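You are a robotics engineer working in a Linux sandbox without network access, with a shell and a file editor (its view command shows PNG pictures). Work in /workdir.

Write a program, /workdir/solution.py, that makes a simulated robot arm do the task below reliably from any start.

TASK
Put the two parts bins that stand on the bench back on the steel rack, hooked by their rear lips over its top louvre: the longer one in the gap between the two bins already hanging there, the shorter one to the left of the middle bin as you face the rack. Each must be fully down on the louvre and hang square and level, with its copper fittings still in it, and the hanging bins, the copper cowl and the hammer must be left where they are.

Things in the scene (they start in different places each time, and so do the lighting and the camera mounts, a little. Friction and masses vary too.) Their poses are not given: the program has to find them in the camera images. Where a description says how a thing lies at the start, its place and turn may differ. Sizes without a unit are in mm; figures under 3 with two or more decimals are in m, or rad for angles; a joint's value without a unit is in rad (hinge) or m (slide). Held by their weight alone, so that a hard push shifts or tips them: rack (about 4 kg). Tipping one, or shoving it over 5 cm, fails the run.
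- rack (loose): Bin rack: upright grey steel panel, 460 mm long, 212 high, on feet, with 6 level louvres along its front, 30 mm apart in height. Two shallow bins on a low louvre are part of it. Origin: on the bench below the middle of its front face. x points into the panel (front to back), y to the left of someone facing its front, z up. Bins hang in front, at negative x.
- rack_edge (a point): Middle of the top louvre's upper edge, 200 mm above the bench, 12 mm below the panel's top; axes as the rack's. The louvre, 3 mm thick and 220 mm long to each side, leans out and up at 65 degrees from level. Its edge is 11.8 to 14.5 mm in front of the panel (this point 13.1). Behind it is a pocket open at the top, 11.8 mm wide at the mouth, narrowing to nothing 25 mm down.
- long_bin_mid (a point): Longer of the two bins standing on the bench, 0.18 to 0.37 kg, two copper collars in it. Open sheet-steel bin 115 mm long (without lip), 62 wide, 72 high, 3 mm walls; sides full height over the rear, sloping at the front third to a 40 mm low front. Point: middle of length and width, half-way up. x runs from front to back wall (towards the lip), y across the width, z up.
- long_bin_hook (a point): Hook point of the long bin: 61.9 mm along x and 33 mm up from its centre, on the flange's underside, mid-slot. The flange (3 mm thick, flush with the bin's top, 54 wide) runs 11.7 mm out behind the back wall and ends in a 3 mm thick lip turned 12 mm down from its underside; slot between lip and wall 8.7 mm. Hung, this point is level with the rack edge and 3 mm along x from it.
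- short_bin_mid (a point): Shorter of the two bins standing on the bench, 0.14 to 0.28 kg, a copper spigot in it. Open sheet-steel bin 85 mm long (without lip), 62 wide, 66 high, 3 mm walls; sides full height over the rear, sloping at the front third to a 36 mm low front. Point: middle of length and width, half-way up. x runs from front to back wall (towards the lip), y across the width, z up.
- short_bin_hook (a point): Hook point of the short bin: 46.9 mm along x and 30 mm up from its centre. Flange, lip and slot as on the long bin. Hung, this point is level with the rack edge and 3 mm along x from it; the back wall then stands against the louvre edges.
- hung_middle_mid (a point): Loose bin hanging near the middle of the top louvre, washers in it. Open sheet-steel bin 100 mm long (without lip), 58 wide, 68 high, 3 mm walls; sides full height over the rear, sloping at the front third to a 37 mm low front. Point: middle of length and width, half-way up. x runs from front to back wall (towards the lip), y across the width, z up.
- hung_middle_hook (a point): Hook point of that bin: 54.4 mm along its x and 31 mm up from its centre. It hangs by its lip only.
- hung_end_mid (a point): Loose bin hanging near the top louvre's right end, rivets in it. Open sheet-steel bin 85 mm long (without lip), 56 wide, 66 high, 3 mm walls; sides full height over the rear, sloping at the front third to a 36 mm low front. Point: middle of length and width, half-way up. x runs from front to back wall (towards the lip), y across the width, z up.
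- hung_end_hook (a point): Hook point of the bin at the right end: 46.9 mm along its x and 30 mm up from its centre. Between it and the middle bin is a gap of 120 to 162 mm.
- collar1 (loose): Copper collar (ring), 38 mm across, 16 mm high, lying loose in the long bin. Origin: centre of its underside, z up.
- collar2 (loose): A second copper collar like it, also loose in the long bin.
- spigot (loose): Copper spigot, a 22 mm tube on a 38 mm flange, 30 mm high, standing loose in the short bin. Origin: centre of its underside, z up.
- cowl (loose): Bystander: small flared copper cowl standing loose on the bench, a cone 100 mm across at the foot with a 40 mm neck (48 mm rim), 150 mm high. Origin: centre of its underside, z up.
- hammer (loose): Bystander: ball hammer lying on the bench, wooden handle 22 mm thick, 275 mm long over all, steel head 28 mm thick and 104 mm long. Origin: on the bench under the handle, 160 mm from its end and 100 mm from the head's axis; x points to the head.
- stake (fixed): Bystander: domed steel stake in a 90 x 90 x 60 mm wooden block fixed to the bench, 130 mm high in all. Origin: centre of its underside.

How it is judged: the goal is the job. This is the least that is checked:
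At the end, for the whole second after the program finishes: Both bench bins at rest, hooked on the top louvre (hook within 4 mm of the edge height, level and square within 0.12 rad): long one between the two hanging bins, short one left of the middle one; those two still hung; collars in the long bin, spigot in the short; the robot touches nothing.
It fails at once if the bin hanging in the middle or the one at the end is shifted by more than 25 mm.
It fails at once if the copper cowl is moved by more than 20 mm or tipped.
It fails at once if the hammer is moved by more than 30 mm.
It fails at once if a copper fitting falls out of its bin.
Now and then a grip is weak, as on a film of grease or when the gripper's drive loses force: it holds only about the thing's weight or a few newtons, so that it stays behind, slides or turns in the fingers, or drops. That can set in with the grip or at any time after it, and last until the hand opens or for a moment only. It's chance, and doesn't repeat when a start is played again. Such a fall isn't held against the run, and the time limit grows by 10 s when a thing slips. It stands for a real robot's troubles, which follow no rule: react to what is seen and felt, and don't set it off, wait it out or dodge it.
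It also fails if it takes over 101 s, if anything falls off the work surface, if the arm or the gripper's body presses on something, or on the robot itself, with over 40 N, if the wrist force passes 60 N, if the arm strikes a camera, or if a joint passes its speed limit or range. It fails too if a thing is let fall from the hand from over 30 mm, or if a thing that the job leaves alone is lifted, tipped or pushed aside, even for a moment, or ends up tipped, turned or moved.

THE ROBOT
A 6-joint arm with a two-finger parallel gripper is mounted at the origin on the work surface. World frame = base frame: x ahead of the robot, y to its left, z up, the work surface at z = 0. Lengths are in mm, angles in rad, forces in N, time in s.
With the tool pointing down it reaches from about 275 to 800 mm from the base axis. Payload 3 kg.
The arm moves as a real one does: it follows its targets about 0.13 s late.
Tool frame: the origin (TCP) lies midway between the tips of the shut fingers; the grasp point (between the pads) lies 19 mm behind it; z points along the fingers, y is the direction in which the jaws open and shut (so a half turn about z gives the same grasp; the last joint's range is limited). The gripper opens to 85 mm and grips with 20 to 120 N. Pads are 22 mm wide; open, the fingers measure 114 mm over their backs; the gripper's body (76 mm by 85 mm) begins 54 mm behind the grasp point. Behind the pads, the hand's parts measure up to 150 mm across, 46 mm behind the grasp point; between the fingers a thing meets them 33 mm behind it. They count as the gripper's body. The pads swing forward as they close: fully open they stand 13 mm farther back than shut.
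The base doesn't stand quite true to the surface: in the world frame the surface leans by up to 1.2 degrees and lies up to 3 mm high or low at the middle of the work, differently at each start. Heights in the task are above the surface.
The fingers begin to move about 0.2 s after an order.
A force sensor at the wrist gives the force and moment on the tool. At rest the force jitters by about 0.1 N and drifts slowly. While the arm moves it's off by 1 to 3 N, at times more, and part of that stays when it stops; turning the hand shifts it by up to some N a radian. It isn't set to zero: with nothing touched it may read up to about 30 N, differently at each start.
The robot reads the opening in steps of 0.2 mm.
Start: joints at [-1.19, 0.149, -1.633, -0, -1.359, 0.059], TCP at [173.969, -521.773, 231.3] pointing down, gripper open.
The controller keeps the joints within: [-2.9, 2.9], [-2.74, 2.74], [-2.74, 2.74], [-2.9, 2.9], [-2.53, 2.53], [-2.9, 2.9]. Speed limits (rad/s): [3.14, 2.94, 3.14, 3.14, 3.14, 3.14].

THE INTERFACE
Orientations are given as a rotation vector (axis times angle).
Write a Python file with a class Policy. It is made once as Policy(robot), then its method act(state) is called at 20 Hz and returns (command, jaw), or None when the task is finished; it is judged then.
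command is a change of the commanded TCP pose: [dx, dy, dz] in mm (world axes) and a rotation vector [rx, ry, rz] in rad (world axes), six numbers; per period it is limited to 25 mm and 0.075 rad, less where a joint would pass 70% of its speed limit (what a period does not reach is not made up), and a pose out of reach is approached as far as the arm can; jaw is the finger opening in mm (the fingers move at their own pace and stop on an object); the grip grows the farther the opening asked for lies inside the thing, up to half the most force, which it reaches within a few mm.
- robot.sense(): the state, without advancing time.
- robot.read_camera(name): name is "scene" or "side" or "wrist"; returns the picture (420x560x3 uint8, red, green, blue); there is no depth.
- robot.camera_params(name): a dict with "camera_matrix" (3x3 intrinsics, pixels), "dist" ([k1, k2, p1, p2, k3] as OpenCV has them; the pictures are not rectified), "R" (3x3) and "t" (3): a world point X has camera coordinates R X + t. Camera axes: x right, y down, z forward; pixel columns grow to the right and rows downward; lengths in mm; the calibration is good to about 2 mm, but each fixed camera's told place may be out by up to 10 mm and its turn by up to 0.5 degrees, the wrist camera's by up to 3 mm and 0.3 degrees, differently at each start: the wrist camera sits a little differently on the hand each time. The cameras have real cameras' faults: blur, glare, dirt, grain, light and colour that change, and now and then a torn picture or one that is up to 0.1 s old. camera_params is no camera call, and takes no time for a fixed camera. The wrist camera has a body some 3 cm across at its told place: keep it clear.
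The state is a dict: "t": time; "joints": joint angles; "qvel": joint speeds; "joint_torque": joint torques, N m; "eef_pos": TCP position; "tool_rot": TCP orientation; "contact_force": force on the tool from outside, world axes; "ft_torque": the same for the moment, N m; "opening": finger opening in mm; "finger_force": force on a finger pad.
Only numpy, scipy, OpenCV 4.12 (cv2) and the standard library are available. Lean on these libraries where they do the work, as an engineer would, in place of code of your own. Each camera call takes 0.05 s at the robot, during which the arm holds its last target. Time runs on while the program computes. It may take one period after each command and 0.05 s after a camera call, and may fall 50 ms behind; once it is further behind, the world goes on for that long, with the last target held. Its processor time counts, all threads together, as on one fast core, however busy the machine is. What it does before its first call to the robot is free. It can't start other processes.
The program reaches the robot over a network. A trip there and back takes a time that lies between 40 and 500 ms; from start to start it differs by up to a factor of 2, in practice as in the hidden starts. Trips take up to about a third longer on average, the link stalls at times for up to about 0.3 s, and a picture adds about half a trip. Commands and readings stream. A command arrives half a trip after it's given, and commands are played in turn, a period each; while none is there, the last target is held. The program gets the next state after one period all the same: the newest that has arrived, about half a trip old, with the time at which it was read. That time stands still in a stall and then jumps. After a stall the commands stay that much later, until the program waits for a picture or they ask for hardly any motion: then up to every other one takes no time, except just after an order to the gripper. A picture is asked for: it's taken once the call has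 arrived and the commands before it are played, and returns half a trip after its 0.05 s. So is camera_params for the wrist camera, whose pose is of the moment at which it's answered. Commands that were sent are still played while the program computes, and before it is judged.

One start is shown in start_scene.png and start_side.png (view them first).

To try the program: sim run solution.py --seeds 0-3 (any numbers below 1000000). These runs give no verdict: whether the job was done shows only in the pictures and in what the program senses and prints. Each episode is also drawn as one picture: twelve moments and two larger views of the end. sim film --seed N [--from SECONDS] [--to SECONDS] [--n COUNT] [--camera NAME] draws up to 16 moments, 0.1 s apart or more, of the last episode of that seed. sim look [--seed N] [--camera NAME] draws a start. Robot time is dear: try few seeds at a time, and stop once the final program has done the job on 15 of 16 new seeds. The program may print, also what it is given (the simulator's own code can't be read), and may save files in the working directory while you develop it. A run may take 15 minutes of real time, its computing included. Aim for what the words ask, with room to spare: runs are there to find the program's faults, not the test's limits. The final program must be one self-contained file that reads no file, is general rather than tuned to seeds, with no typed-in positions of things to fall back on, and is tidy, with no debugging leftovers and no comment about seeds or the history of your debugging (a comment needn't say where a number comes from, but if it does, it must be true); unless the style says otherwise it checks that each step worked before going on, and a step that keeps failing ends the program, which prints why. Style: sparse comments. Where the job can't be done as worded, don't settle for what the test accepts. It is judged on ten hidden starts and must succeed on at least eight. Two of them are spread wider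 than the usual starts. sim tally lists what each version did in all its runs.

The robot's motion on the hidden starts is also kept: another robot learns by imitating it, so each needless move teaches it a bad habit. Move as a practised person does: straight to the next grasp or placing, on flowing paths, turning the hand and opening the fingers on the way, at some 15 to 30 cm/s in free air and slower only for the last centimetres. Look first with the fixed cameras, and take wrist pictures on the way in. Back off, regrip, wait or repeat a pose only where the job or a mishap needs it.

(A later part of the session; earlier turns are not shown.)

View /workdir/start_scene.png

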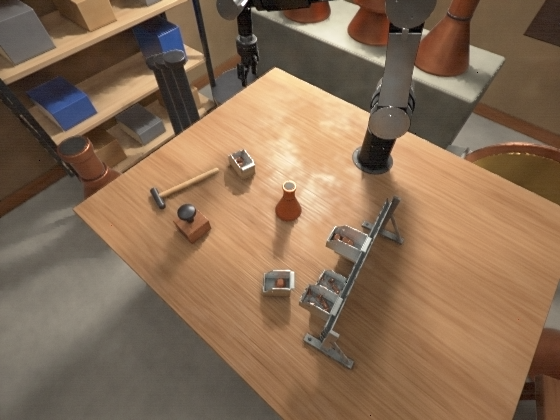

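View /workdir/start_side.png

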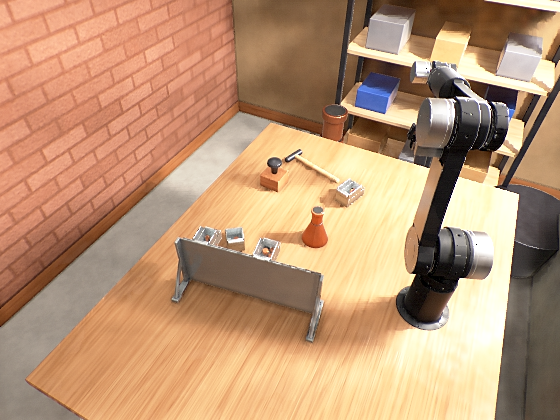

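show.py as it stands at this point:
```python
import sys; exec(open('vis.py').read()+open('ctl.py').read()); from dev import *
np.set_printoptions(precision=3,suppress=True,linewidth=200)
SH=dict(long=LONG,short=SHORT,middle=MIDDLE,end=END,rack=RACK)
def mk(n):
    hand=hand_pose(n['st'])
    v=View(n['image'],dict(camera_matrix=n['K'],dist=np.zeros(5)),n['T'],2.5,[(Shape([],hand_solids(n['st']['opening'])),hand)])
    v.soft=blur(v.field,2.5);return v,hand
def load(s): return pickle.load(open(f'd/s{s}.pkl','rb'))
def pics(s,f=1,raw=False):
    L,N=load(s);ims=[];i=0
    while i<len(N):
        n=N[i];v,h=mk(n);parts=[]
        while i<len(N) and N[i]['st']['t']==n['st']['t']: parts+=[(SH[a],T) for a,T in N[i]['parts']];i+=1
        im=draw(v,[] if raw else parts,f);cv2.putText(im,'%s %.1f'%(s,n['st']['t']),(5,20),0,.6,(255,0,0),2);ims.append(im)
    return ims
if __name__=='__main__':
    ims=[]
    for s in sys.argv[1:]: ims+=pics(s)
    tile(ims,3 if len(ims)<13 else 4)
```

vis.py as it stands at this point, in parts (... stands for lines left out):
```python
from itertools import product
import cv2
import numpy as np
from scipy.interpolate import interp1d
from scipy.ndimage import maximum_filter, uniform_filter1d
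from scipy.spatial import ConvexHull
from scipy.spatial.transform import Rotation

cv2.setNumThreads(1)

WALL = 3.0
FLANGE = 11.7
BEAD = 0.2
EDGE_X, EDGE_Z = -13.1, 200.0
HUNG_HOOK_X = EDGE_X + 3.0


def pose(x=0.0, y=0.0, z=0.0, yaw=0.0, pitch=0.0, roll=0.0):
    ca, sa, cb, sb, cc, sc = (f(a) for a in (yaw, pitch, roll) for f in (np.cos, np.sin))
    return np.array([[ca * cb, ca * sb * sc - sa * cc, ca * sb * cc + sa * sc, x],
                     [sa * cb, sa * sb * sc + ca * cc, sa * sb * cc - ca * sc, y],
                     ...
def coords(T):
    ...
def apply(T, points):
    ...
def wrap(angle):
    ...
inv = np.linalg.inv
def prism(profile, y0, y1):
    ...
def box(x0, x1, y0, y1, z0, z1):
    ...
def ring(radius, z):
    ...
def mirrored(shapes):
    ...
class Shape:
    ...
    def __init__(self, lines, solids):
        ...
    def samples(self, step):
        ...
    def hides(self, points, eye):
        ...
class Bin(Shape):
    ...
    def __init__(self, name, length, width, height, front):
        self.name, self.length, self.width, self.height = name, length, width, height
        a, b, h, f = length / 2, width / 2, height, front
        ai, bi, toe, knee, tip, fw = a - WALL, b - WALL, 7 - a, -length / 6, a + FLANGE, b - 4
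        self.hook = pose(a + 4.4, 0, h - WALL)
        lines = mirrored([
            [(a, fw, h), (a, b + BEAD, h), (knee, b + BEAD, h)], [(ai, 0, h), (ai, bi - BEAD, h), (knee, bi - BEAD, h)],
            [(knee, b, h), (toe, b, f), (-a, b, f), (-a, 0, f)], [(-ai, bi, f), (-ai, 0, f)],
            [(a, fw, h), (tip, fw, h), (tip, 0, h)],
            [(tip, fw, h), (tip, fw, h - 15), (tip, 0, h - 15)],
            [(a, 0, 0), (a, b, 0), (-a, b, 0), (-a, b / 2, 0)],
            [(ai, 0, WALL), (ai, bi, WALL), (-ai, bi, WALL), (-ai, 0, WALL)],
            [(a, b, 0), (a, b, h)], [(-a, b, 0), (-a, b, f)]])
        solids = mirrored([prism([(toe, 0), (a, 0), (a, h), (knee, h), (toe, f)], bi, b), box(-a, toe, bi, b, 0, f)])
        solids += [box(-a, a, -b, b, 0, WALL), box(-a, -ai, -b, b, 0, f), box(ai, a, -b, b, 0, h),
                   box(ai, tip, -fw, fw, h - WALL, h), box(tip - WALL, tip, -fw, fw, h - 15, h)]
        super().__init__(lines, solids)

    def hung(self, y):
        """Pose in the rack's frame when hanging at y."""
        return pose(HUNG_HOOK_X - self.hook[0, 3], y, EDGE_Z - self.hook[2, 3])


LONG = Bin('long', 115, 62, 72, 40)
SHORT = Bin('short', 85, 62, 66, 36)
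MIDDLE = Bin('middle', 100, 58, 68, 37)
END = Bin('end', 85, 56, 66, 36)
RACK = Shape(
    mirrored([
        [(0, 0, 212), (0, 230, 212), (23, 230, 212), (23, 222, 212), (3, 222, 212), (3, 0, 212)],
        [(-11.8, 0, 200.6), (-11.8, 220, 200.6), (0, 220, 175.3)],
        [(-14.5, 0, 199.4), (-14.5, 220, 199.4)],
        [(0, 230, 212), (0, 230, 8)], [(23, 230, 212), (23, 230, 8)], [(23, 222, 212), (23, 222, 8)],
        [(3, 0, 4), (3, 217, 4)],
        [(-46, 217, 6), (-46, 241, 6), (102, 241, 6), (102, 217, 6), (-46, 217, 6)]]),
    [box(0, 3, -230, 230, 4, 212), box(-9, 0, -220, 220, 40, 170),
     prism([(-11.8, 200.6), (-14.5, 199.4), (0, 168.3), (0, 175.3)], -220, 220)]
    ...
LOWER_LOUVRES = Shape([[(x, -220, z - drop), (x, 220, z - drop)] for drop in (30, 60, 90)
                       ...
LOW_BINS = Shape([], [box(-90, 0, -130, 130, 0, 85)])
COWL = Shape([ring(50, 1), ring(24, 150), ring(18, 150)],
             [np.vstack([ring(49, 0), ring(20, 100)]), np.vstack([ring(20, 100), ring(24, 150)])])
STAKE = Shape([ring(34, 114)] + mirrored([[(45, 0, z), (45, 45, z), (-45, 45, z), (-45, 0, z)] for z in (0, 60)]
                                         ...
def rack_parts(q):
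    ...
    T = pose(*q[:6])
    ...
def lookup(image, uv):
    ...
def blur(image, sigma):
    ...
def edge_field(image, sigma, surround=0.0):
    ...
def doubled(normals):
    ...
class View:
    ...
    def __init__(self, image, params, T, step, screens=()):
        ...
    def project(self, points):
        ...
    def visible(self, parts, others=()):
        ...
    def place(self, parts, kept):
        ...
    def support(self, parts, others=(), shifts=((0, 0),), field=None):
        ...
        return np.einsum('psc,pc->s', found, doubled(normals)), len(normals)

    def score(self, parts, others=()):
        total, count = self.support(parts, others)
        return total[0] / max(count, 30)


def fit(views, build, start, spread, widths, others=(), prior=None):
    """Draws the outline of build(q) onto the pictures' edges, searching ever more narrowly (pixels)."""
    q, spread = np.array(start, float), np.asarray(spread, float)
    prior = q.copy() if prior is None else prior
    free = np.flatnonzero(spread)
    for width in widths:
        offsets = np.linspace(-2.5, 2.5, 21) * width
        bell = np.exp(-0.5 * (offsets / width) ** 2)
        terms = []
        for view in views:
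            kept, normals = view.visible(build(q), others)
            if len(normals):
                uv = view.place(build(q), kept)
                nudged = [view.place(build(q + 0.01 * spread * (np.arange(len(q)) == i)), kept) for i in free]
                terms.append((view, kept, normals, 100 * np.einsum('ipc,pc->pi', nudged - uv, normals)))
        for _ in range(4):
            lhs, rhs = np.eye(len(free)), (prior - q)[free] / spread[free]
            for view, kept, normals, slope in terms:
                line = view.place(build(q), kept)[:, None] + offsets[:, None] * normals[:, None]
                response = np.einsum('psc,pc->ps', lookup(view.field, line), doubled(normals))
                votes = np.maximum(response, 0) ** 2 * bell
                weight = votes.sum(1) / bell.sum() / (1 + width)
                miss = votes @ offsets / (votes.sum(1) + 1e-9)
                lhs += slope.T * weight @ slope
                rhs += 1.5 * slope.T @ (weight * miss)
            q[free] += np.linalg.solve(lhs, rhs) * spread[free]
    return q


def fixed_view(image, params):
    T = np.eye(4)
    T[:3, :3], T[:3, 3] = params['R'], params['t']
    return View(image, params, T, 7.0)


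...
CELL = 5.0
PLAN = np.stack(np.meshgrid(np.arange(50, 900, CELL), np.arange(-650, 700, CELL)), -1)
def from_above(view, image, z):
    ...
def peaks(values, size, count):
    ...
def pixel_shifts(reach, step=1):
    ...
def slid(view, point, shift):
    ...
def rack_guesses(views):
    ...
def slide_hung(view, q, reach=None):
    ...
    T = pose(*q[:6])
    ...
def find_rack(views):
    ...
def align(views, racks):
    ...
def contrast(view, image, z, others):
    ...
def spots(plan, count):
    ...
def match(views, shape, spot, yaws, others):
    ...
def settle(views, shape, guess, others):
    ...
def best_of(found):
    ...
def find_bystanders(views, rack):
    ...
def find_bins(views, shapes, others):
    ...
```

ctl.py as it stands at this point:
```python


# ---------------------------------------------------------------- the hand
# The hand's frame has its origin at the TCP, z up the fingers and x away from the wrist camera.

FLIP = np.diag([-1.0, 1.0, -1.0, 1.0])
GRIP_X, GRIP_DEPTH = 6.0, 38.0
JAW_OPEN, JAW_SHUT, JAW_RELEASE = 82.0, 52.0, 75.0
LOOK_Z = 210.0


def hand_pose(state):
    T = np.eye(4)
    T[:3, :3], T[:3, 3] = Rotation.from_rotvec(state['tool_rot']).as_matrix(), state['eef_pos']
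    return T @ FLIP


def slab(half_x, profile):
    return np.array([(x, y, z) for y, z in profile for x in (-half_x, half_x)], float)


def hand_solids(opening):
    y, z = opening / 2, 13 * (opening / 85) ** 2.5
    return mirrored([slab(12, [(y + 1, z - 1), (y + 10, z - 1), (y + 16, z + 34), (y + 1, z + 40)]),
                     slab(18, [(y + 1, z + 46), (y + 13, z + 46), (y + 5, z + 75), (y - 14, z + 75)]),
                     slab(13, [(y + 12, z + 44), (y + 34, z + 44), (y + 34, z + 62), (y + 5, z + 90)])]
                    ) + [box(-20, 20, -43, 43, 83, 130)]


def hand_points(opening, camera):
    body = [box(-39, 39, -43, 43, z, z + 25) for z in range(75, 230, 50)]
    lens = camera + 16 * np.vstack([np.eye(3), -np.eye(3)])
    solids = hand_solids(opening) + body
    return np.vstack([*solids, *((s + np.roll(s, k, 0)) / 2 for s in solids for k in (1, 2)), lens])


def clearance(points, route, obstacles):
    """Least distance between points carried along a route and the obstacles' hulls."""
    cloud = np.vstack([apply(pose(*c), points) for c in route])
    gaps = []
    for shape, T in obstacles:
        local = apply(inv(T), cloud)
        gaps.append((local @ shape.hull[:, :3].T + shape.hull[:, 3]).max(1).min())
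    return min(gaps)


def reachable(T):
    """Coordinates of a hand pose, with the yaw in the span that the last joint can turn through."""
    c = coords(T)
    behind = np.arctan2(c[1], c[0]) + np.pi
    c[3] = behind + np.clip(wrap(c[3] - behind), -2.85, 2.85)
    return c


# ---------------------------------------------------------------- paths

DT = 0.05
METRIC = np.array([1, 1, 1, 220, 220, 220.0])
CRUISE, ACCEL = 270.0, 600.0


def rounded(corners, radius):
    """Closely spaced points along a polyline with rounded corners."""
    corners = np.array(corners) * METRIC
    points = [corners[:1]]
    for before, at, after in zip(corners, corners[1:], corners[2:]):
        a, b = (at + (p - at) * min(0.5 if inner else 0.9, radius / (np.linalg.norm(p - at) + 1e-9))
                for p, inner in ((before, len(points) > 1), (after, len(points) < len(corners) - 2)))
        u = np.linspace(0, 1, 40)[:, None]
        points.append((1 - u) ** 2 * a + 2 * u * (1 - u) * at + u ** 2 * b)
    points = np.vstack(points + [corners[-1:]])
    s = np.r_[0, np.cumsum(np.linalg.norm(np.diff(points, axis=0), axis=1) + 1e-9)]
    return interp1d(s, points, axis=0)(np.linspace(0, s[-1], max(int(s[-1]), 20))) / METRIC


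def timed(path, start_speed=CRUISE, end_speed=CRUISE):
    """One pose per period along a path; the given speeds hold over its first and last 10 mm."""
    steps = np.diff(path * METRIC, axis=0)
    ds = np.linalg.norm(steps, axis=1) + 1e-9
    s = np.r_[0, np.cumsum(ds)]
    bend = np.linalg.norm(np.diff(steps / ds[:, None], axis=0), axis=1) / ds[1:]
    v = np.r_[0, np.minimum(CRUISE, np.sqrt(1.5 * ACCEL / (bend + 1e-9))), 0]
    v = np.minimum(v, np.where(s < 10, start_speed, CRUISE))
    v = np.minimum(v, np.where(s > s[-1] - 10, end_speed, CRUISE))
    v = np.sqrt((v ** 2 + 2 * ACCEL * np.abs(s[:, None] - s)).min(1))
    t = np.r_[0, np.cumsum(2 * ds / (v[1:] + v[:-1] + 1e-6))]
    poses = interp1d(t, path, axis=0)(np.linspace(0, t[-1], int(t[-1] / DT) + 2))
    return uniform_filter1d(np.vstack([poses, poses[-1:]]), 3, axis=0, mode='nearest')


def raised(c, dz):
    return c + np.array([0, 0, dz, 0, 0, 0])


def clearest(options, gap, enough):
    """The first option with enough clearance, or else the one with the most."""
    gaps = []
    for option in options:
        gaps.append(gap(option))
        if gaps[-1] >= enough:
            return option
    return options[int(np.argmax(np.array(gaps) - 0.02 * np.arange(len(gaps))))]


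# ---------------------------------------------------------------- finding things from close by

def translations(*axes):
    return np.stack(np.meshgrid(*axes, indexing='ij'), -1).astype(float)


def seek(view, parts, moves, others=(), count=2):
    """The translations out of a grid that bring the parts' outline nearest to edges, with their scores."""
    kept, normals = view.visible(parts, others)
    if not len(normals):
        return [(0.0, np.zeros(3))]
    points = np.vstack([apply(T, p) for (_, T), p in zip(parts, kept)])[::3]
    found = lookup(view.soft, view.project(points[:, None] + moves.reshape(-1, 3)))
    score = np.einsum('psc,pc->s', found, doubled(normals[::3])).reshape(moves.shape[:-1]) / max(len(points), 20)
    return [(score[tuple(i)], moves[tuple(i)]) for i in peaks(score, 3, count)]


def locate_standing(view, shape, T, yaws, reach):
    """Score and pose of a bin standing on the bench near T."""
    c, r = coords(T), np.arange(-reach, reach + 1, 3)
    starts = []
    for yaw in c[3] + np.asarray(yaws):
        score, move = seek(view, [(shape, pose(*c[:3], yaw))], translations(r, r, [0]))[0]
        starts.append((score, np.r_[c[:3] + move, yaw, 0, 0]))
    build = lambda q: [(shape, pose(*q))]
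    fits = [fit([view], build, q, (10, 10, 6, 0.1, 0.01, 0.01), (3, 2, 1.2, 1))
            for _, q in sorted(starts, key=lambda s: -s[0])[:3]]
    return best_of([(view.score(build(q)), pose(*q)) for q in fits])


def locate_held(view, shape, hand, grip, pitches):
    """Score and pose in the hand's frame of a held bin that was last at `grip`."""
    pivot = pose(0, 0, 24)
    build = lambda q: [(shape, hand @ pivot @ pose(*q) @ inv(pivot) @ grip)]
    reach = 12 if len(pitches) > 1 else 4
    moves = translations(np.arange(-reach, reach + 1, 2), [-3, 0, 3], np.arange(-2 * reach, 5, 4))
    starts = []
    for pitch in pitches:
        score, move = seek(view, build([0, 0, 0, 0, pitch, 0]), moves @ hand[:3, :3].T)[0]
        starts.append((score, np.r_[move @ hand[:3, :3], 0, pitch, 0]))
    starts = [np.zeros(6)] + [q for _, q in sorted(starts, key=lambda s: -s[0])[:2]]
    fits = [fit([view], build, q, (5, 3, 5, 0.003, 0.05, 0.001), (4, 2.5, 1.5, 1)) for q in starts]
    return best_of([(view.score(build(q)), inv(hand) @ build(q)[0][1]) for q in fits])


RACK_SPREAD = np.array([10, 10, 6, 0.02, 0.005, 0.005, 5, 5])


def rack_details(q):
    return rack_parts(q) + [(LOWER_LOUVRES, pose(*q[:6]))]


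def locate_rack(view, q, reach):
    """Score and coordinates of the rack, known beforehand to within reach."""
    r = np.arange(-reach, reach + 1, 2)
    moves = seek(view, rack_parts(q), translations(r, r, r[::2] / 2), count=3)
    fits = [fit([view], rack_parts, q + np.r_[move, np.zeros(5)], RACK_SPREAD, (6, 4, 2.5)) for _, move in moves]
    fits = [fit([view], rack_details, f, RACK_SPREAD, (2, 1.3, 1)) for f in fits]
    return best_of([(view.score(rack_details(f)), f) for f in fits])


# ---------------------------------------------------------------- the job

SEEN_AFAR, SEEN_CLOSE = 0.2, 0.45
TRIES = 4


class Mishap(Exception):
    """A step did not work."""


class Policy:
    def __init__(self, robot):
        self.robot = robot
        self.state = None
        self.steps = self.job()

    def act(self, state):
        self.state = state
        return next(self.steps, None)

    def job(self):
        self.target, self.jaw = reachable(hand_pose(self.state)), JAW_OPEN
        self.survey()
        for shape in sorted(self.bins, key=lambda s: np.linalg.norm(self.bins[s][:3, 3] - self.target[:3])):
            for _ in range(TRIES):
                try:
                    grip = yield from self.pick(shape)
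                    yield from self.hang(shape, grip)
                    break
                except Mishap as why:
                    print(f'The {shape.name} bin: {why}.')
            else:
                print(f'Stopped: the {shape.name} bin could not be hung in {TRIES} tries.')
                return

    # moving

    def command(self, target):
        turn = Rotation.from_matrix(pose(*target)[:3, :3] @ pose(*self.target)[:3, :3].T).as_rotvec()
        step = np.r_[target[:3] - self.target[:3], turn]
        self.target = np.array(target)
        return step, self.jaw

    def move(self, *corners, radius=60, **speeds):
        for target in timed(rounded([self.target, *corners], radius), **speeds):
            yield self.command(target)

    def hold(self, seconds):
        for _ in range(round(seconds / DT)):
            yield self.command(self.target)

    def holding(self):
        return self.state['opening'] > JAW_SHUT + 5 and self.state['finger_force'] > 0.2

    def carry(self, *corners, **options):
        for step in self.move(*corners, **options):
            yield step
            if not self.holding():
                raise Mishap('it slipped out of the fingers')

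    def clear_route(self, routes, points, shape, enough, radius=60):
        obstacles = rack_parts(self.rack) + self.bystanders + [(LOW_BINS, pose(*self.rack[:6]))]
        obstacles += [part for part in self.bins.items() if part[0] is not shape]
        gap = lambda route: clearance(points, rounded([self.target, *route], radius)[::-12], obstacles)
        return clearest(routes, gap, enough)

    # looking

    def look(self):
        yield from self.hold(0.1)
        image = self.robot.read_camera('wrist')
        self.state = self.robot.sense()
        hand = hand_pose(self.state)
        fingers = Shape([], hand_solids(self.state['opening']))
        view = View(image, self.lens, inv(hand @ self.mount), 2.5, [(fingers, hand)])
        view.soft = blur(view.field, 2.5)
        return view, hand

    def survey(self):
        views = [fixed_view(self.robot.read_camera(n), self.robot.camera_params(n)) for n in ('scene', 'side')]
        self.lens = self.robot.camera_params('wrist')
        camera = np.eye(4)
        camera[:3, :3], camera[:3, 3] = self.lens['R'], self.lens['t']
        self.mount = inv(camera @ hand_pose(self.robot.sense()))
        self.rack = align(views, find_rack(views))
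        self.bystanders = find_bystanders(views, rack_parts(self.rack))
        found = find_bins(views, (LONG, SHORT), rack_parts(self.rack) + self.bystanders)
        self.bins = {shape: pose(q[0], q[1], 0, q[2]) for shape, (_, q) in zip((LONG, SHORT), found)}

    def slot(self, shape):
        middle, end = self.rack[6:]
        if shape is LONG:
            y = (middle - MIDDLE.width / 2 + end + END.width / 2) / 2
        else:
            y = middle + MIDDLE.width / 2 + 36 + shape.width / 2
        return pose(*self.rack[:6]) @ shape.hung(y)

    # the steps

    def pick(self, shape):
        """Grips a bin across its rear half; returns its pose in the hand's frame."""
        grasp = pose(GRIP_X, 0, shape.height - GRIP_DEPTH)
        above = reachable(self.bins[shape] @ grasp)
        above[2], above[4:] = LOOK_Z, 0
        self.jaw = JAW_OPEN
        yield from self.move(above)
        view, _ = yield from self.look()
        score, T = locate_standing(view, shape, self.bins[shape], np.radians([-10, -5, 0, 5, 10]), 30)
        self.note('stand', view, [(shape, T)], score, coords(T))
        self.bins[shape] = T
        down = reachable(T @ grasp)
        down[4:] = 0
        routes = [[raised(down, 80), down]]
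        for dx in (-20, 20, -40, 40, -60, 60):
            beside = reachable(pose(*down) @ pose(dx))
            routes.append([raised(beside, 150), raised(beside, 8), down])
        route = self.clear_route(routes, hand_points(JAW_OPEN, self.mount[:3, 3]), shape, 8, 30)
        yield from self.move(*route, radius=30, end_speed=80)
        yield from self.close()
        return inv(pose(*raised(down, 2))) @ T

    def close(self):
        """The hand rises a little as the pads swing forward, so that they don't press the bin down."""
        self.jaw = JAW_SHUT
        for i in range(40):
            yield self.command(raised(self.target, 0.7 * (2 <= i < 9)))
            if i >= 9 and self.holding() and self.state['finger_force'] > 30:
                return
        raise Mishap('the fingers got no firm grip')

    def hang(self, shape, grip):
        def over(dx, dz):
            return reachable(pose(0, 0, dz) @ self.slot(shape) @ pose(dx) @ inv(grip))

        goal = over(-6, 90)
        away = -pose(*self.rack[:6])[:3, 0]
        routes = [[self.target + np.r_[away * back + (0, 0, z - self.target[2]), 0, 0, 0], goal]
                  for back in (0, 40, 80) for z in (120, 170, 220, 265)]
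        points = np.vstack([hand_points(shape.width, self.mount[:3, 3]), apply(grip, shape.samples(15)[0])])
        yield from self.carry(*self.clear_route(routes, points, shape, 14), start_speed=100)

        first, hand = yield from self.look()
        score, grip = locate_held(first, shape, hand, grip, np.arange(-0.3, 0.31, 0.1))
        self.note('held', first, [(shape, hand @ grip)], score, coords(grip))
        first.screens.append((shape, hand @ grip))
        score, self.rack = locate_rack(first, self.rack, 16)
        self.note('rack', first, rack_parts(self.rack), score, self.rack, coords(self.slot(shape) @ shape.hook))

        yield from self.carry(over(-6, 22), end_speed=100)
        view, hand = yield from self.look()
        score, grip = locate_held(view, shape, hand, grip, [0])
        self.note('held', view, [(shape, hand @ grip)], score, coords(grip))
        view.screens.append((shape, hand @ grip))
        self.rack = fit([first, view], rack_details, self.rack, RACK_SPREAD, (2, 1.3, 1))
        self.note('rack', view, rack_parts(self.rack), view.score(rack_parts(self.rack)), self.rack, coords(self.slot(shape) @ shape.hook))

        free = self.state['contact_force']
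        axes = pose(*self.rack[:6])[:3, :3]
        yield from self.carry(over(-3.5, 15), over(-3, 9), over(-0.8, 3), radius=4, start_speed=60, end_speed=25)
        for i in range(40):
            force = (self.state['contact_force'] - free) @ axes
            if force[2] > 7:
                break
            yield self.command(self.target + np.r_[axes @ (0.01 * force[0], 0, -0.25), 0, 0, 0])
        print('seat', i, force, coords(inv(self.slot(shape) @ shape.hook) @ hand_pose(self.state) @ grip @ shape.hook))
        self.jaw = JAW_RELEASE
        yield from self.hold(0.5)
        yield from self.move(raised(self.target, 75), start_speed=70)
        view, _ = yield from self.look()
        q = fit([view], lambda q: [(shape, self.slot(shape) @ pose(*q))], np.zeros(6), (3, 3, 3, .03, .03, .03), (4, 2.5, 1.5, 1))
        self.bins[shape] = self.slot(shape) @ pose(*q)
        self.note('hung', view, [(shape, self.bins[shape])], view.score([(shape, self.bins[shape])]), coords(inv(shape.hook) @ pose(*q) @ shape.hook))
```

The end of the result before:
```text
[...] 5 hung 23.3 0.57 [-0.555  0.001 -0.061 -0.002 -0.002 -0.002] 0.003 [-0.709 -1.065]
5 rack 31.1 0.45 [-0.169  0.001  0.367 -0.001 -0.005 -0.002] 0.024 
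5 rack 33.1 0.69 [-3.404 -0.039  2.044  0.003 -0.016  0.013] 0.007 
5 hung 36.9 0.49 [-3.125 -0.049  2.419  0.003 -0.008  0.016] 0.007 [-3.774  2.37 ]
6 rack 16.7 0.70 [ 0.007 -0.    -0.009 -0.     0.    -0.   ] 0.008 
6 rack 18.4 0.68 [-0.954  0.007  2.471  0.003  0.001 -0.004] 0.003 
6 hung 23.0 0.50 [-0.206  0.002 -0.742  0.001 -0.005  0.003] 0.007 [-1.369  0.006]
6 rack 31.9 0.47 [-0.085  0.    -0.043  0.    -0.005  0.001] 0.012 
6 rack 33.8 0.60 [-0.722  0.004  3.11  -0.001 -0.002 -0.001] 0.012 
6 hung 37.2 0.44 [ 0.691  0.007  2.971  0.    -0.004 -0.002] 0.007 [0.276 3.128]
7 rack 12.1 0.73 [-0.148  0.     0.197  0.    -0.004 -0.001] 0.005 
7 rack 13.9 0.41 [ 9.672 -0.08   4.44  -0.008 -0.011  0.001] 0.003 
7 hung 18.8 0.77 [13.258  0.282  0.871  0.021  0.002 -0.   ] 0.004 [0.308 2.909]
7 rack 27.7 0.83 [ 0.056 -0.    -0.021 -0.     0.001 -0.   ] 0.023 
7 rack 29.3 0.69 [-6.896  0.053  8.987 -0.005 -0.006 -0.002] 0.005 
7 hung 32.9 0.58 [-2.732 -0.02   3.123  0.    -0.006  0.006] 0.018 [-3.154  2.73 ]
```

```bash
cd /workdir; cat > t7.py <<'E'
from show import *
def hungp(sh,y,dx,dz,p,yaw=0): return sh.hung(y)@sh.hook@pose(dx,0,dz,yaw,p)@inv(sh.hook)
def build(q):
    T=pose(*q[:6]);return [(RACK,T),(LOWER_LOUVRES,T),(MIDDLE,T@hungp(MIDDLE,q[6],*q[8:11])),(END,T@hungp(END,q[7],*q[11:14]))]
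sp=np.r_[RACK_SPREAD,2,2,.02,2,2,.02]
def resid(vs,parts):
    for k,(sh,T) in enumerate(parts):
        for seg in sh.segments:
            if np.linalg.norm(seg[1]-seg[0])<10: continue
            S=Shape([seg],[box(0,1,0,1,-999,-998)]);out=''
            for v in vs:
                kept,n=v.visible([(S,T)],parts)
                if len(n)<5: out+='      .     ';continue
                off=np.linspace(-3,3,25);line=v.place([(S,T)],kept)[:,None]+off[:,None]*n[:,None]
                r=np.einsum('psc,pc->s',lookup(v.field,line),doubled(n))/len(n)
                sg=np.sign(n[0][np.argmax(abs(n[0]))])
                out+=' %5.2f(%4.1f)'%(sg*off[r.argmax()],r.max())+' '
            if '(' in out: print(getattr(sh,'name','rack')[:4],str(seg.round(0).astype(int).ravel()).ljust(32),out)
o,l=pickle.load(open('d/ex.pkl','rb'));vs=[]
for i in [3,4,5,6,7,8]:
    im,st,cp,s2=o[i];T=np.eye(4);T[:3,:3]=cp['R'];T[:3,3]=cp['t'];T=T@hand_pose(s2)@inv(hand_pose(st))
    v=View(im,cp,T,2.5,[(Shape([],hand_solids(85)),hand_pose(st))]);v.soft=blur(v.field,2.5);vs.append(v)
q=np.array([453,298,0,1.727,0,0,35,-163.])
for v in vs:
    sc,qq=locate_rack(v,q,12);qq=fit([v],build,np.r_[qq,np.zeros(6)],sp,(2,1.5,1,1));print('%.2f'%sc,coords(pose(*qq[:6])@pose(-13,0,200)),qq[6:])
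for s in [2,4,5,6,7]:
    L,N=load(s)
    for i,n in enumerate(N):
        if n['tag']=='rack': q0=n['a'][1]
        if n['tag']=='hung':
            v,h=mk(n);v.screens.append((SH[n['parts'][0][0]],n['parts'][0][1]))
            sc,qq=locate_rack(v,q0,6);qq=fit([v],build,np.r_[qq,np.zeros(6)],sp,(2,1.5,1,1));print(s,'%.2f'%sc,qq[8:])
            if s==4 and i<6: resid([v],build(qq))
E
python3 t7.py
```

```text
0.81 [448.826 282.739 207.558   1.715  -0.022  -0.012] [  31.52  -166.994   -0.944    1.528   -0.008   -0.022   -1.101   -0.007]
0.77 [450.471 281.43  201.953   1.726  -0.053   0.001] [  30.557 -166.124   -0.052    3.666   -0.011   -0.757   -1.717    0.027]
0.78 [448.189 277.163 202.897   1.726  -0.      0.004] [  31.247 -166.202   -0.285    0.642   -0.032   -0.44    -0.567   -0.016]
0.98 [445.922 275.642 203.241   1.723  -0.019  -0.016] [  33.554 -170.096   -0.961   -1.588   -0.011    0.       0.       0.   ]
0.84 [451.617 276.974 203.275   1.726  -0.003  -0.002] [  34.329 -164.853   -0.265    2.088   -0.014   -0.077    1.115   -0.007]
0.74 [449.458 277.974 202.41    1.733  -0.012  -0.006] [  33.923 -165.323   -0.447    0.803    0.002   -0.787    1.482   -0.002]
2 0.68 [-0.471  0.104 -0.013  0.02   0.559  0.002]
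2 0.77 [ 0.161 -0.385 -0.011  0.     0.     0.   ]
4 0.67 [-0.671  0.093 -0.016 -0.116 -0.035 -0.007]
rack [  0   0 212   0 230 212]          0.50( 0.9) 
rack [  3 222 212   3   0 212]         -3.00( 0.4) 
rack [   0    0  212    0 -230  212]    0.00( 1.0) 
rack [   3 -222  212    3    0  212]   -3.00( 0.6) 
rack [-12   0 201 -12 220 201]          0.50( 1.2) 
rack [ -12    0  201  -12 -220  201]    0.25( 1.1) 
rack [-14   0 199 -14 220 199]         -0.00( 1.0) 
rack [ -14    0  199  -14 -220  199]   -0.25( 0.8) 
rack [   0 -230  212    0 -230    8]   -0.00( 0.8) 
rack [102 217   6 -46 217   6]         -0.00( 1.2) 
rack [ -12 -220  171  -12  220  171]   -0.00( 0.9) 
rack [ -14 -220  169  -14  220  169]   -0.25( 0.3) 
rack [ -12 -220  141  -12  220  141]   -0.00( 0.8) 
rack [ -14 -220  139  -14  220  139]   -2.25( 0.6) 
rack [ -12 -220  111  -12  220  111]   -0.00( 0.8) 
rack [ -14 -220  109  -14  220  109]   -0.75( 0.6) 
midd [ 50  29  68 -17  29  68]          0.25( 0.9) 
midd [ 50 -29  68 -17 -29  68]          1.00( 0.6) 
midd [47  0 68 47 26 68]               -1.00( 0.8) 
midd [ 47  26  68 -17  26  68]         -0.25( 0.7) 
midd [ 47 -26  68 -17 -26  68]         -0.00( 1.1) 
midd [-17  29  68 -43  29  37]         -0.75( 0.7) 
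midd [-50  29  37 -50   0  37]          0.00( 0.6) 
midd [-17 -29  68 -43 -29  37]          0.75( 0.6) 
midd [-50 -29  37 -50   0  37]         -0.00( 0.3) 
midd [-47  26  37 -47   0  37]          0.50( 1.0) 
midd [-47 -26  37 -47   0  37]          0.50( 1.3) 
midd [-50  29   0 -50  14   0]         -0.50( 0.4) 
midd [ 50 -29   0 -50 -29   0]         -0.50( 1.1) 
midd [-50 -29   0 -50 -14   0]         -0.50( 0.5) 
midd [47  0  3 47 26  3]               -0.25( 1.3) 
midd [ 47  26   3 -47  26   3]          0.25( 0.6) 
midd [-50  29   0 -50  29  37]          0.25( 0.5) 
midd [-50 -29   0 -50 -29  37]         -1.75( 0.2) 
end [ 42  28  66 -14  28  66]         -0.50( 0.9) 
end [ 42 -28  66 -14 -28  66]          3.00( 0.6) 
end [ 40  25  66 -14  25  66]         -0.75( 0.9) 
end [ 40 -25  66 -14 -25  66]         -0.25( 0.9) 
end [-14  28  66 -36  28  36]         -1.50( 0.7) 
end [-42  28  36 -42   0  36]         -3.00( 0.3) 
end [-14 -28  66 -36 -28  36]         -0.50( 0.8) 
end [-42 -28  36 -42   0  36]         -0.25( 0.7) 
end [-40  25  36 -40   0  36]          0.25( 1.2) 
end [-40 -25  36 -40   0  36]         -0.50( 1.1) 
end [ 42  28   0 -42  28   0]          0.25( 0.8) 
end [-42  28   0 -42  14   0]          0.25( 0.1) 
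end [-42 -28   0 -42 -14   0]         -0.75( 0.8) 
end [ 40   0   3  40 -25   3]          0.25( 0.9) 
end [ 40 -25   3 -40 -25   3]         -0.25( 0.2) 
end [42 28  0 42 28 66]                0.00( 0.4) 
end [-42  28   0 -42  28  36]          0.00( 0.4) 
end [-42 -28   0 -42 -28  36]          1.75( 0.4) 
4 0.74 [-0.105  1.013 -0.002  0.     0.     0.   ]
5 0.78 [-0.93   0.21  -0.014  0.     0.     0.   ]
5 0.64 [-1.547  1.809 -0.041  0.235 -1.643 -0.001]
6 0.68 [-0.375 -0.004 -0.013  0.     0.     0.   ]
6 0.58 [-0.481  1.02  -0.012  0.049 -2.163 -0.005]
7 0.73 [ 0.881 -0.359 -0.002  0.757  0.492 -0.012]
7 0.81 [ 0.041  0.315 -0.008  0.     0.     0.   ]
```

```bash
cd /workdir; python3 - <<'E'
s=open('vis.py').read()
a=s.index("def fit(views");b=s.index("def fixed_view")
s=s[:a]+'''def fit(views, build, start, spread, widths, others=(), tries=1):
    """Coordinates q that draw the outline of build(q) onto the pictures' edges.

    Edges are sought across the outline, within ever smaller widths (pixels). Further tries start
    at random within the spread, and the one with the most support wins.
    """
    start, spread = np.array(start, float), np.asarray(spread, float)
    free = np.flatnonzero(spread)
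    half = int(8 * widths[0]) + (40 if tries > 1 else 0)
    offsets = np.arange(-half, half + 1) / 2
    parts = build(start)
    nudged = [build(start + 0.01 * spread * (np.arange(len(start)) == i)) for i in free]
    slopes, responses = [], []
    for view in views:
        kept, normals = view.visible(parts, others)
        if len(normals):
            uv = view.place(parts, kept)
            slopes.append(100 * np.einsum('ipc,pc->pi', [view.place(n, kept) for n in nudged] - uv, normals))
            line = uv[:, None] + offsets[:, None] * normals[:, None]
            responses.append(np.einsum('psc,pc->ps', lookup(view.field, line), doubled(normals)))
    if not slopes:
        return start
    slope, response = np.vstack(slopes), np.float32(np.vstack(responses))
    outer = (slope[:, :, None] * slope[:, None]).reshape(len(slope), -1)
    rows = np.arange(len(slope)) * len(offsets) + half

    def read(table, z):
        return table.take(rows + np.clip(np.rint(2 * z @ slope.T), -half, half).astype(int), 0)

    z = np.random.default_rng(0).normal(size=(tries, len(free)))
    z[0] = 0
    for width in widths:
        reach = np.arange(-int(5 * width), int(5 * width) + 1)[None] / 2
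        bell = np.exp(-0.5 * (reach / width) ** 2)
        votes = np.maximum(response, 0) ** 2 / np.float32(bell.sum() * (1 + width))
        table = np.dstack([cv2.filter2D(votes, -1, k) for k in (bell, bell * reach)]).reshape(-1, 2)
        for _ in range(5):
            weight, pull = np.moveaxis(read(table, z), 2, 0)
            lhs = (weight @ outer).reshape(len(z), len(free), -1) + np.eye(len(free))
            z = z + np.linalg.solve(lhs, (1.6 * pull @ slope - z)[..., None])[..., 0]
    best = np.argmax(read(response.ravel(), z).sum(1) - 2 * (z ** 2).sum(1))
    start[free] += z[best] * spread[free]
    return start


'''+s[b:]
s=s.replace('''    def hung(self, y):
        """Pose in the rack's frame when hanging at y."""
        return pose(HUNG_HOOK_X - self.hook[0, 3], y, EDGE_Z - self.hook[2, 3])
''','''    def hung(self, y):
        """Pose in the rack's frame when hanging at y: the play in the hook lets it sag a little."""
        return pose(HUNG_HOOK_X - 0.45, y, EDGE_Z, 0, -0.011) @ self.unhook
''')
s=s.replace("self.hook = pose(a + 4.4, 0, h - WALL)","self.hook = pose(a + 4.4, 0, h - WALL)\n        self.unhook = inv(self.hook)")
open('vis.py','w').write(s)
E
cat > t8.py <<'E'
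from show import *
ps=np.arange(0,6,.25);zs=np.arange(0,41,1.);acc={}
for s in [2,4,5,6,7]:
    L,N=load(s)
    for n in N:
        if n['tag'] in('held','hung','stand') and (n['a'][0]>.75):
            v,h=mk(n);sh=SH[n['parts'][0][0]];T=n['parts'][0][1]
            T=T@pose(*fit([v],lambda q:[(sh,T@pose(*q))],np.zeros(6),(1,1,1,.01,.01,.01),(1.5,1)))
            P,Z,Y=np.meshgrid(ps,zs,np.arange(-14,15,2.),indexing='ij')
            pts=np.stack([-sh.length/2-P,Y,Z],-1)
            r=-lookup(v.field,v.project(apply(T,pts)))[...,0].mean(2)
            acc.setdefault(sh.name,[]).append(r)
            if n['tag']=='held':
                yy=np.arange(-26,26,.25);X,Y=np.meshgrid(-sh.length/2-np.array([1,1.5,2]),yy);r=lookup(v.field,v.project(apply(T,np.stack([X,Y,X*0+sh.height*.42],-1))))[...,0].mean(1)
                print(sh.name,yy[r[:60].argmax()],yy[140+r[140:].argmax()])
im=np.vstack([np.mean(a,0) for a in acc.values()]);print(list(acc),[len(a) for a in acc.values()])
cv2.imwrite('v.png',cv2.resize(cv2.applyColorMap(np.uint8(np.clip(im*200,0,255)),cv2.COLORMAP_JET),None,fx=20,fy=20,interpolation=0))
E
python3 t8.py
```

View /workdir/v.png

```text
long -18.5 18.5
long -18.5 18.5
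short -18.25 18.75
short -18.25 18.75
short -19.75 20.75
short -20.0 21.0
long -18.5 18.5
long -18.25 18.5
long -18.5 18.75
short -18.5 18.75
short -18.5 18.75
['long', 'short'] [13, 16]
```

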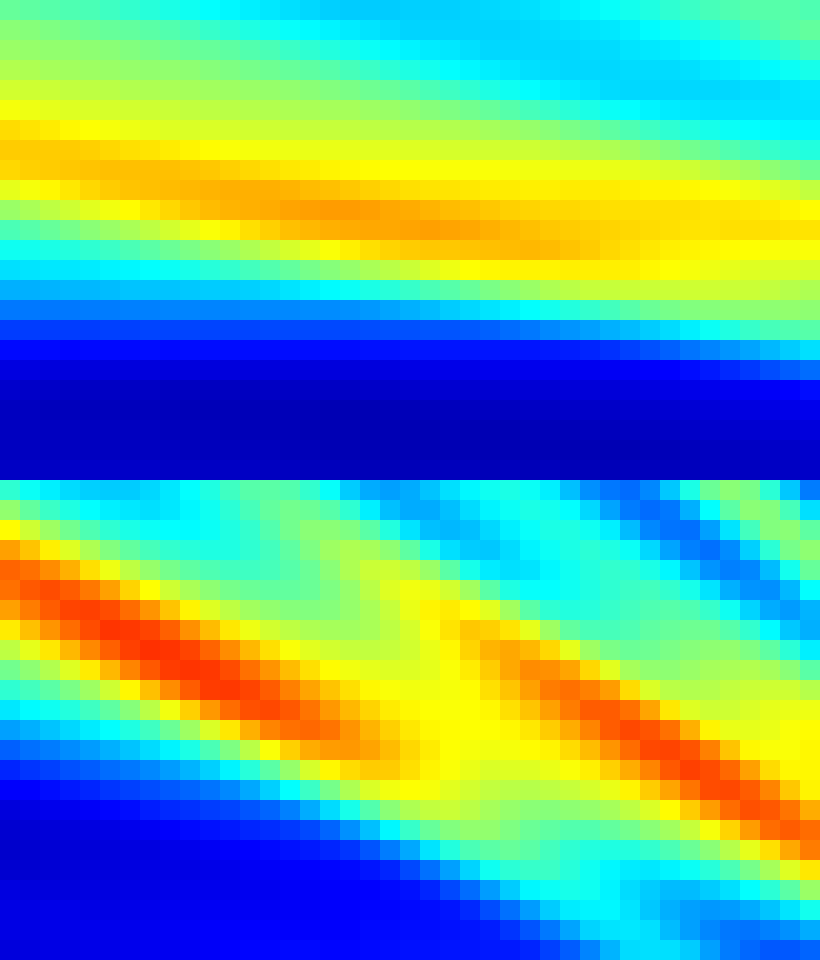

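```bash
cd /workdir; python3 - <<'E'
s=open('vis.py').read()
s=s.replace("""            [(a, b, 0), (a, b, h)], [(-a, b, 0), (-a, b, f)]])""","""            [(-a - LABEL, 0, f / 3), (-a - LABEL, 0.6 * b, f / 3)],
            [(a, b, 0), (a, b, h)], [(-a, b, 0), (-a, b, f)]])""")
s=s.replace("""box(tip - WALL, tip, -fw, fw, h - 15, h)]""","""box(tip - WALL, tip, -fw, fw, h - 15, h),
                   box(-a - LABEL, -a, -0.6 * b, 0.6 * b, f / 3, 0.75 * f)]""")
s=s.replace("BEAD = 0.2\n","BEAD = 0.2\nLABEL = 2.5\n")
open('vis.py','w').write(s)
s=open('ctl.py').read()
a=s.index("def locate_standing");b=s.index("# ---------------------------------------------------------------- the job")
s=s[:a]+'''def polish(views, build, q, spread, tries=30):
    """Score and coordinates of the best fit near q."""
    q = fit(views, build, q, spread, (3, 2, 1.2, 0.8), tries=tries)
    q = fit(views, build, q, spread, (1, 0.7))
    return views[-1].score(build(q)), q


def locate_standing(view, shape, T, yaws, reach):
    """Score and pose of a bin standing on the bench near T."""
    c, r = coords(T), np.arange(-reach, reach + 1, 3)
    starts = []
    for yaw in c[3] + np.asarray(yaws):
        score, move = seek(view, [(shape, pose(*c[:3], yaw))], translations(r, r, [0]))[0]
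        starts.append((score, np.r_[c[:3] + move, yaw, 0, 0]))
    score, q = best_of([polish([view], lambda q: [(shape, pose(*q))], q, (3, 3, 5, 0.04, 0.005, 0.005), 12)
                        for _, q in sorted(starts, key=lambda s: -s[0])[:2]])
    return score, pose(*q)


def locate_held(view, shape, hand, grip):
    """Score and pose in the hand's frame of a held bin that was last at `grip`, and may have slipped."""
    pivot = pose(0, 0, 24)
    build = lambda q: [(shape, hand @ pivot @ pose(*q) @ inv(pivot) @ grip)]
    spread = (2, 2, 2.5, 0.002, 0.012, 0.001)
    score, q = polish([view], build, np.zeros(6), spread)
    if score < SURE:
        moves = translations(np.arange(-12, 13, 3), [0], np.arange(-30, 7, 3)) @ hand[:3, :3].T
        starts = []
        for pitch in np.arange(-0.64, 0.65, 0.08):
            found, move = seek(view, build([0, 0, 0, 0, pitch, 0]), moves)[0]
            starts.append((found, np.r_[move @ hand[:3, :3], 0, pitch, 0]))
        for _, start in sorted(starts, key=lambda s: -s[0])[:3]:
            other, moved = polish([view], build, start, np.multiply(spread, (1, 1, 1, 1, 3, 1)))
            if other > score + 0.08:
                score, q = other, moved
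    return score, inv(hand) @ build(q)[0][1]


RACK_SPREAD = np.array([2, 2, 4, 0.008, 0.004, 0.006, 3, 3])


def locate_rack(views, q, hung, reach=0):
    """Score and coordinates of the rack, seen along with the bins hung on it so far (poses in its frame)."""
    def build(q):
        T = pose(*q[:3], *q[3:6])
        return rack_parts(q) + [(LOWER_LOUVRES, T)] + [(shape, T @ P) for shape, P in hung]

    starts = [q]
    if reach:
        r = np.arange(-reach, reach + 1, 2)
        starts = [q + np.r_[move, np.zeros(5)] for _, move in seek(views[-1], build(q), translations(r, r, r[::2] / 2))]
    return best_of([polish(views, build, start, RACK_SPREAD, 40) for start in starts])


'''+s[b:]
s=s.replace("SEEN_AFAR, SEEN_CLOSE = 0.2, 0.45\n","").replace("def translations","SEEN_AFAR, SEEN_CLOSE, SURE = 0.2, 0.45, 0.65\n\n\ndef translations")
open('ctl.py','w').write(s)
E
cat > t9.py <<'E'
from show import *
rng=np.random.default_rng(1)
for s in [2,4,5,6,7]:
    L,N=load(s);hung=[];rows=[];vs=[]
    for i,n in enumerate(N):
        v,h=mk(n);t=time.time()
        if n['tag']=='stand':
            sh=SH[n['parts'][0][0]];sc,T=locate_standing(v,sh,n['parts'][0][1]@pose(8,-8,3,.05),np.radians([-10,-5,0,5,10]),30);g0=inv(pose(GRIP_X,0,sh.height-GRIP_DEPTH+2));rows=[];vs=[]
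            print(s,'stand %.2f'%sc,coords(T),'%.2fs'%(time.time()-t))
        if n['tag']=='held':
            sc,g=locate_held(v,sh,h,g0);print('   held %.2f'%sc,coords(g@sh.hook),'%.2fs'%(time.time()-t));hg=h@g
        if n['tag']=='rack':
            v.screens.append((sh,hg));q0=n['a'][1];vs.append(v)
            if len(vs)==1:
                sc,q=locate_rack(vs,q0+np.r_[rng.normal(size=3)*[6,6,4],.01,0,0,3,-3]*(not hung),hung,16);rows.append(('one',sc,q,time.time()-t))
            else:
                sc,q2=locate_rack(vs[1:],q,hung);rows.append(('two',sc,q2,time.time()-t))
                sc,q=locate_rack(vs,q,hung);rows.append(('both',sc,q,time.time()-t))
        if n['tag']=='hung':
            T=n['parts'][0][1];y=(inv(pose(*q[:6]))@T)[1,3]
            v.screens.append((sh,T));sc,q=locate_rack([v],q,hung,6);v.screens.pop();ref=pose(*q[:6])@pose(-13,y,200)
            for tag,s_,qq,tt in rows:
                print('     ',tag,'%.2f'%s_,coords(inv(ref)@pose(*qq[:6])@pose(-13,(inv(pose(*qq[:6]))@ref)[1,3],200)),'%.2fs'%tt)
            y=(inv(pose(*q[:6]))@T)[1,3];P=pose(*q[:6])@sh.hung(y)@sh.hook
            s2,d=polish([v],lambda d:[(sh,P@pose(*d)@sh.unhook)],np.zeros(6),(1.5,1.5,2.5,.01,.02,.01));print('      hung %.2f %.2f'%(sc,s2),d)
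            if s2>.5: hung.append((sh,sh.hung(y+d[1])))
E
OMP_NUM_THREADS=1 python3 t9.py
```

```text
2 stand 1.07 [561.257 -43.507  -2.437   2.217  -0.013  -0.015] 0.05s
   held 0.82 [54.994  1.328 34.772 -0.002 -0.021 -0.002] 0.01s
   held 0.84 [54.977  1.331 34.86  -0.003 -0.021 -0.002] 0.01s
   held 0.70 [55.633  1.636 37.059  0.001 -0.059 -0.   ] 0.01s
      one 0.67 [ 2.455  0.002 -1.72  -0.001 -0.001  0.003] 0.20s
      two 0.61 [-0.461 -0.004  2.419 -0.001  0.001  0.002] 0.03s
      both 0.35 [ 2.551 -0.002 -1.612 -0.002 -0.001  0.001] 0.11s
      hung 0.68 0.98 [ 0.528  0.268 -0.661 -0.001  0.005 -0.005]
2 stand 0.97 [ 402.732 -263.184   -5.818    1.144   -0.007   -0.002] 0.04s
   held 0.93 [40.283  1.966 33.94  -0.001 -0.016  0.001] 0.01s
   held 0.93 [40.45   1.926 33.693 -0.001 -0.015  0.001] 0.01s
   held 0.93 [40.335  1.921 34.09  -0.    -0.024  0.002] 0.01s
      one 0.72 [ 2.049 -0.007 -1.739 -0.001 -0.002 -0.002] 0.14s
      two 0.72 [-0.751  0.001  1.791  0.005  0.003 -0.003] 0.03s
      both 0.54 [ 2.829 -0.016 -2.907 -0.001  0.012 -0.005] 0.11s
      hung 0.79 0.98 [0.    0.064 0.022 0.001 0.001 0.001]
4 stand 1.06 [ 556.244 -306.591   -1.047    1.587   -0.002    0.001] 0.05s
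   held 0.74 [54.516  1.668 35.273 -0.002 -0.002  0.001] 0.01s
   held 0.76 [54.477  1.67  34.988 -0.002 -0.005  0.001] 0.01s
      one 0.75 [ 0.69  -0.003 -0.527 -0.002 -0.    -0.003] 0.19s
      two 0.51 [-1.025  0.012  1.115 -0.003 -0.001 -0.008] 0.04s
      both 0.38 [ 0.108 -0.     0.029 -0.004 -0.003 -0.006] 0.11s
      hung 0.67 0.85 [ 0.132 -0.1    0.476  0.     0.006  0.   ]
4 stand 1.02 [551.396 -35.358  -1.847   2.168  -0.006   0.009] 0.04s
   held 0.88 [41.743  1.669 35.327  0.001 -0.005  0.002] 0.01s
   held 0.84 [41.601  1.697 35.325  0.002 -0.006  0.002] 0.01s
      one 0.80 [ 1.42  -0.012 -3.075 -0.004  0.    -0.002] 0.15s
      two 0.71 [-1.921 -0.017  4.258  0.014  0.004 -0.002] 0.04s
      both 0.47 [ 2.091 -0.074 -4.229 -0.01   0.003 -0.013] 0.11s
      hung 0.75 0.96 [-0.054  0.271  0.327  0.005  0.002 -0.001]
5 stand 1.05 [ 545.293 -293.163   -9.454    0.834   -0.01     0.   ] 0.04s
5 stand 1.05 [ 539.098 -291.697   -8.459    0.827   -0.009    0.001] 0.04s
   held 0.94 [40.547  2.54  34.885 -0.001 -0.007  0.001] 0.01s
   held 0.87 [40.563  2.693 34.761 -0.001 -0.008  0.001] 0.01s
      one 0.86 [ 1.685 -0.01  -1.987 -0.002  0.004 -0.003] 0.13s
      two 0.72 [ 1.241 -0.008 -0.566 -0.003  0.008 -0.007] 0.03s
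      both 0.71 [ 0.877  0.003 -0.438  0.002  0.006  0.003] 0.10s
      hung 0.80 0.99 [ 0.427  0.135 -1.139  0.002  0.004 -0.   ]
5 stand 1.03 [485.7    54.723  -4.542   2.724  -0.007  -0.011] 0.05s
   held 0.86 [56.035  1.189 36.7   -0.001 -0.012 -0.001] 0.01s
   held 0.84 [55.973  1.343 37.334 -0.002 -0.011 -0.003] 0.01s
      one 0.68 [ 3.41  -0.015 -3.781 -0.004 -0.001 -0.001] 0.20s
      two 0.72 [-0.193  0.001  0.143 -0.002  0.001 -0.004] 0.04s
      both 0.39 [ 3.155 -0.024 -1.524 -0.003  0.005 -0.009] 0.13s
      hung 0.73 1.00 [-0.542  0.734  0.154 -0.    -0.011 -0.013]
6 stand 0.90 [ 495.014 -298.819    2.342    1.734   -0.01    -0.   ] 0.04s
6 stand 0.90 [ 489.663 -298.684    2.816    1.729   -0.011   -0.   ] 0.04s
   held 0.58 [40.215  2.731 33.063  0.001 -0.009  0.001] 0.07s
   held 0.70 [40.187  2.705 32.987  0.001 -0.005  0.001] 0.01s
      one 0.71 [ 1.602 -0.013 -2.    -0.004  0.002 -0.004] 0.12s
      two 0.70 [-1.143  0.013  3.866  0.008  0.003 -0.006] 0.03s
      both 0.63 [ 0.739 -0.001 -0.28  -0.     0.009 -0.002] 0.09s
      hung 0.71 0.76 [-0.955 -0.237  1.164  0.002 -0.009  0.007]
6 stand 1.00 [ 525.713 -165.042    2.56     2.583   -0.012   -0.011] 0.04s
   held 0.69 [56.194  2.68  34.796 -0.001 -0.015 -0.001] 0.01s
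   held 0.67 [56.063  2.678 34.899 -0.001 -0.017 -0.001] 0.01s
      one 0.54 [-0.165  0.012 -4.277 -0.002  0.007  0.003] 0.19s
      two 0.64 [-1.207 -0.001 -0.452  0.     0.004 -0.001] 0.04s
      both 0.59 [-0.756  0.002 -2.652  0.     0.005  0.001] 0.12s
      hung 0.59 0.78 [-0.074  0.247  0.257  0.     0.003 -0.002]
7 stand 1.08 [ 459.872 -307.731   -4.17     2.029   -0.012   -0.024] 0.05s
   held 0.76 [55.519 -0.178 35.246  0.    -0.017 -0.002] 0.01s
   held 0.84 [38.111  0.419 67.172 -0.001 -0.615 -0.   ] 0.07s
      one 0.74 [-13.264   0.279  -1.24   -0.021  -0.003   0.002] 0.18s
      two 0.30 [-9.237  0.138  3.096 -0.013 -0.004 -0.005] 0.04s
      both -0.01 [-13.332   0.286  -0.823  -0.021  -0.004  -0.   ] 0.11s
      hung 0.72 0.10 [  0.312  -0.514 -11.655   0.004   0.033   0.009]
7 stand 0.96 [614.781   2.779  -0.577   3.076   0.     -0.016] 0.04s
   held 0.75 [40.313  0.076 36.539  0.001  0.004 -0.003] 0.01s
   held 0.78 [40.123  0.018 36.747  0.     0.002 -0.003] 0.01s
      one 0.84 [ 2.05  -0.008 -1.041 -0.003  0.    -0.002] 0.11s
      two 0.74 [-1.153  0.011  2.812  0.007  0.003 -0.007] 0.03s
      both 0.48 [ 3.11  -0.047 -3.25  -0.005  0.009 -0.01 ] 0.09s
      hung 0.83 0.97 [-0.024 -0.082 -0.414  0.003 -0.003  0.003]
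```

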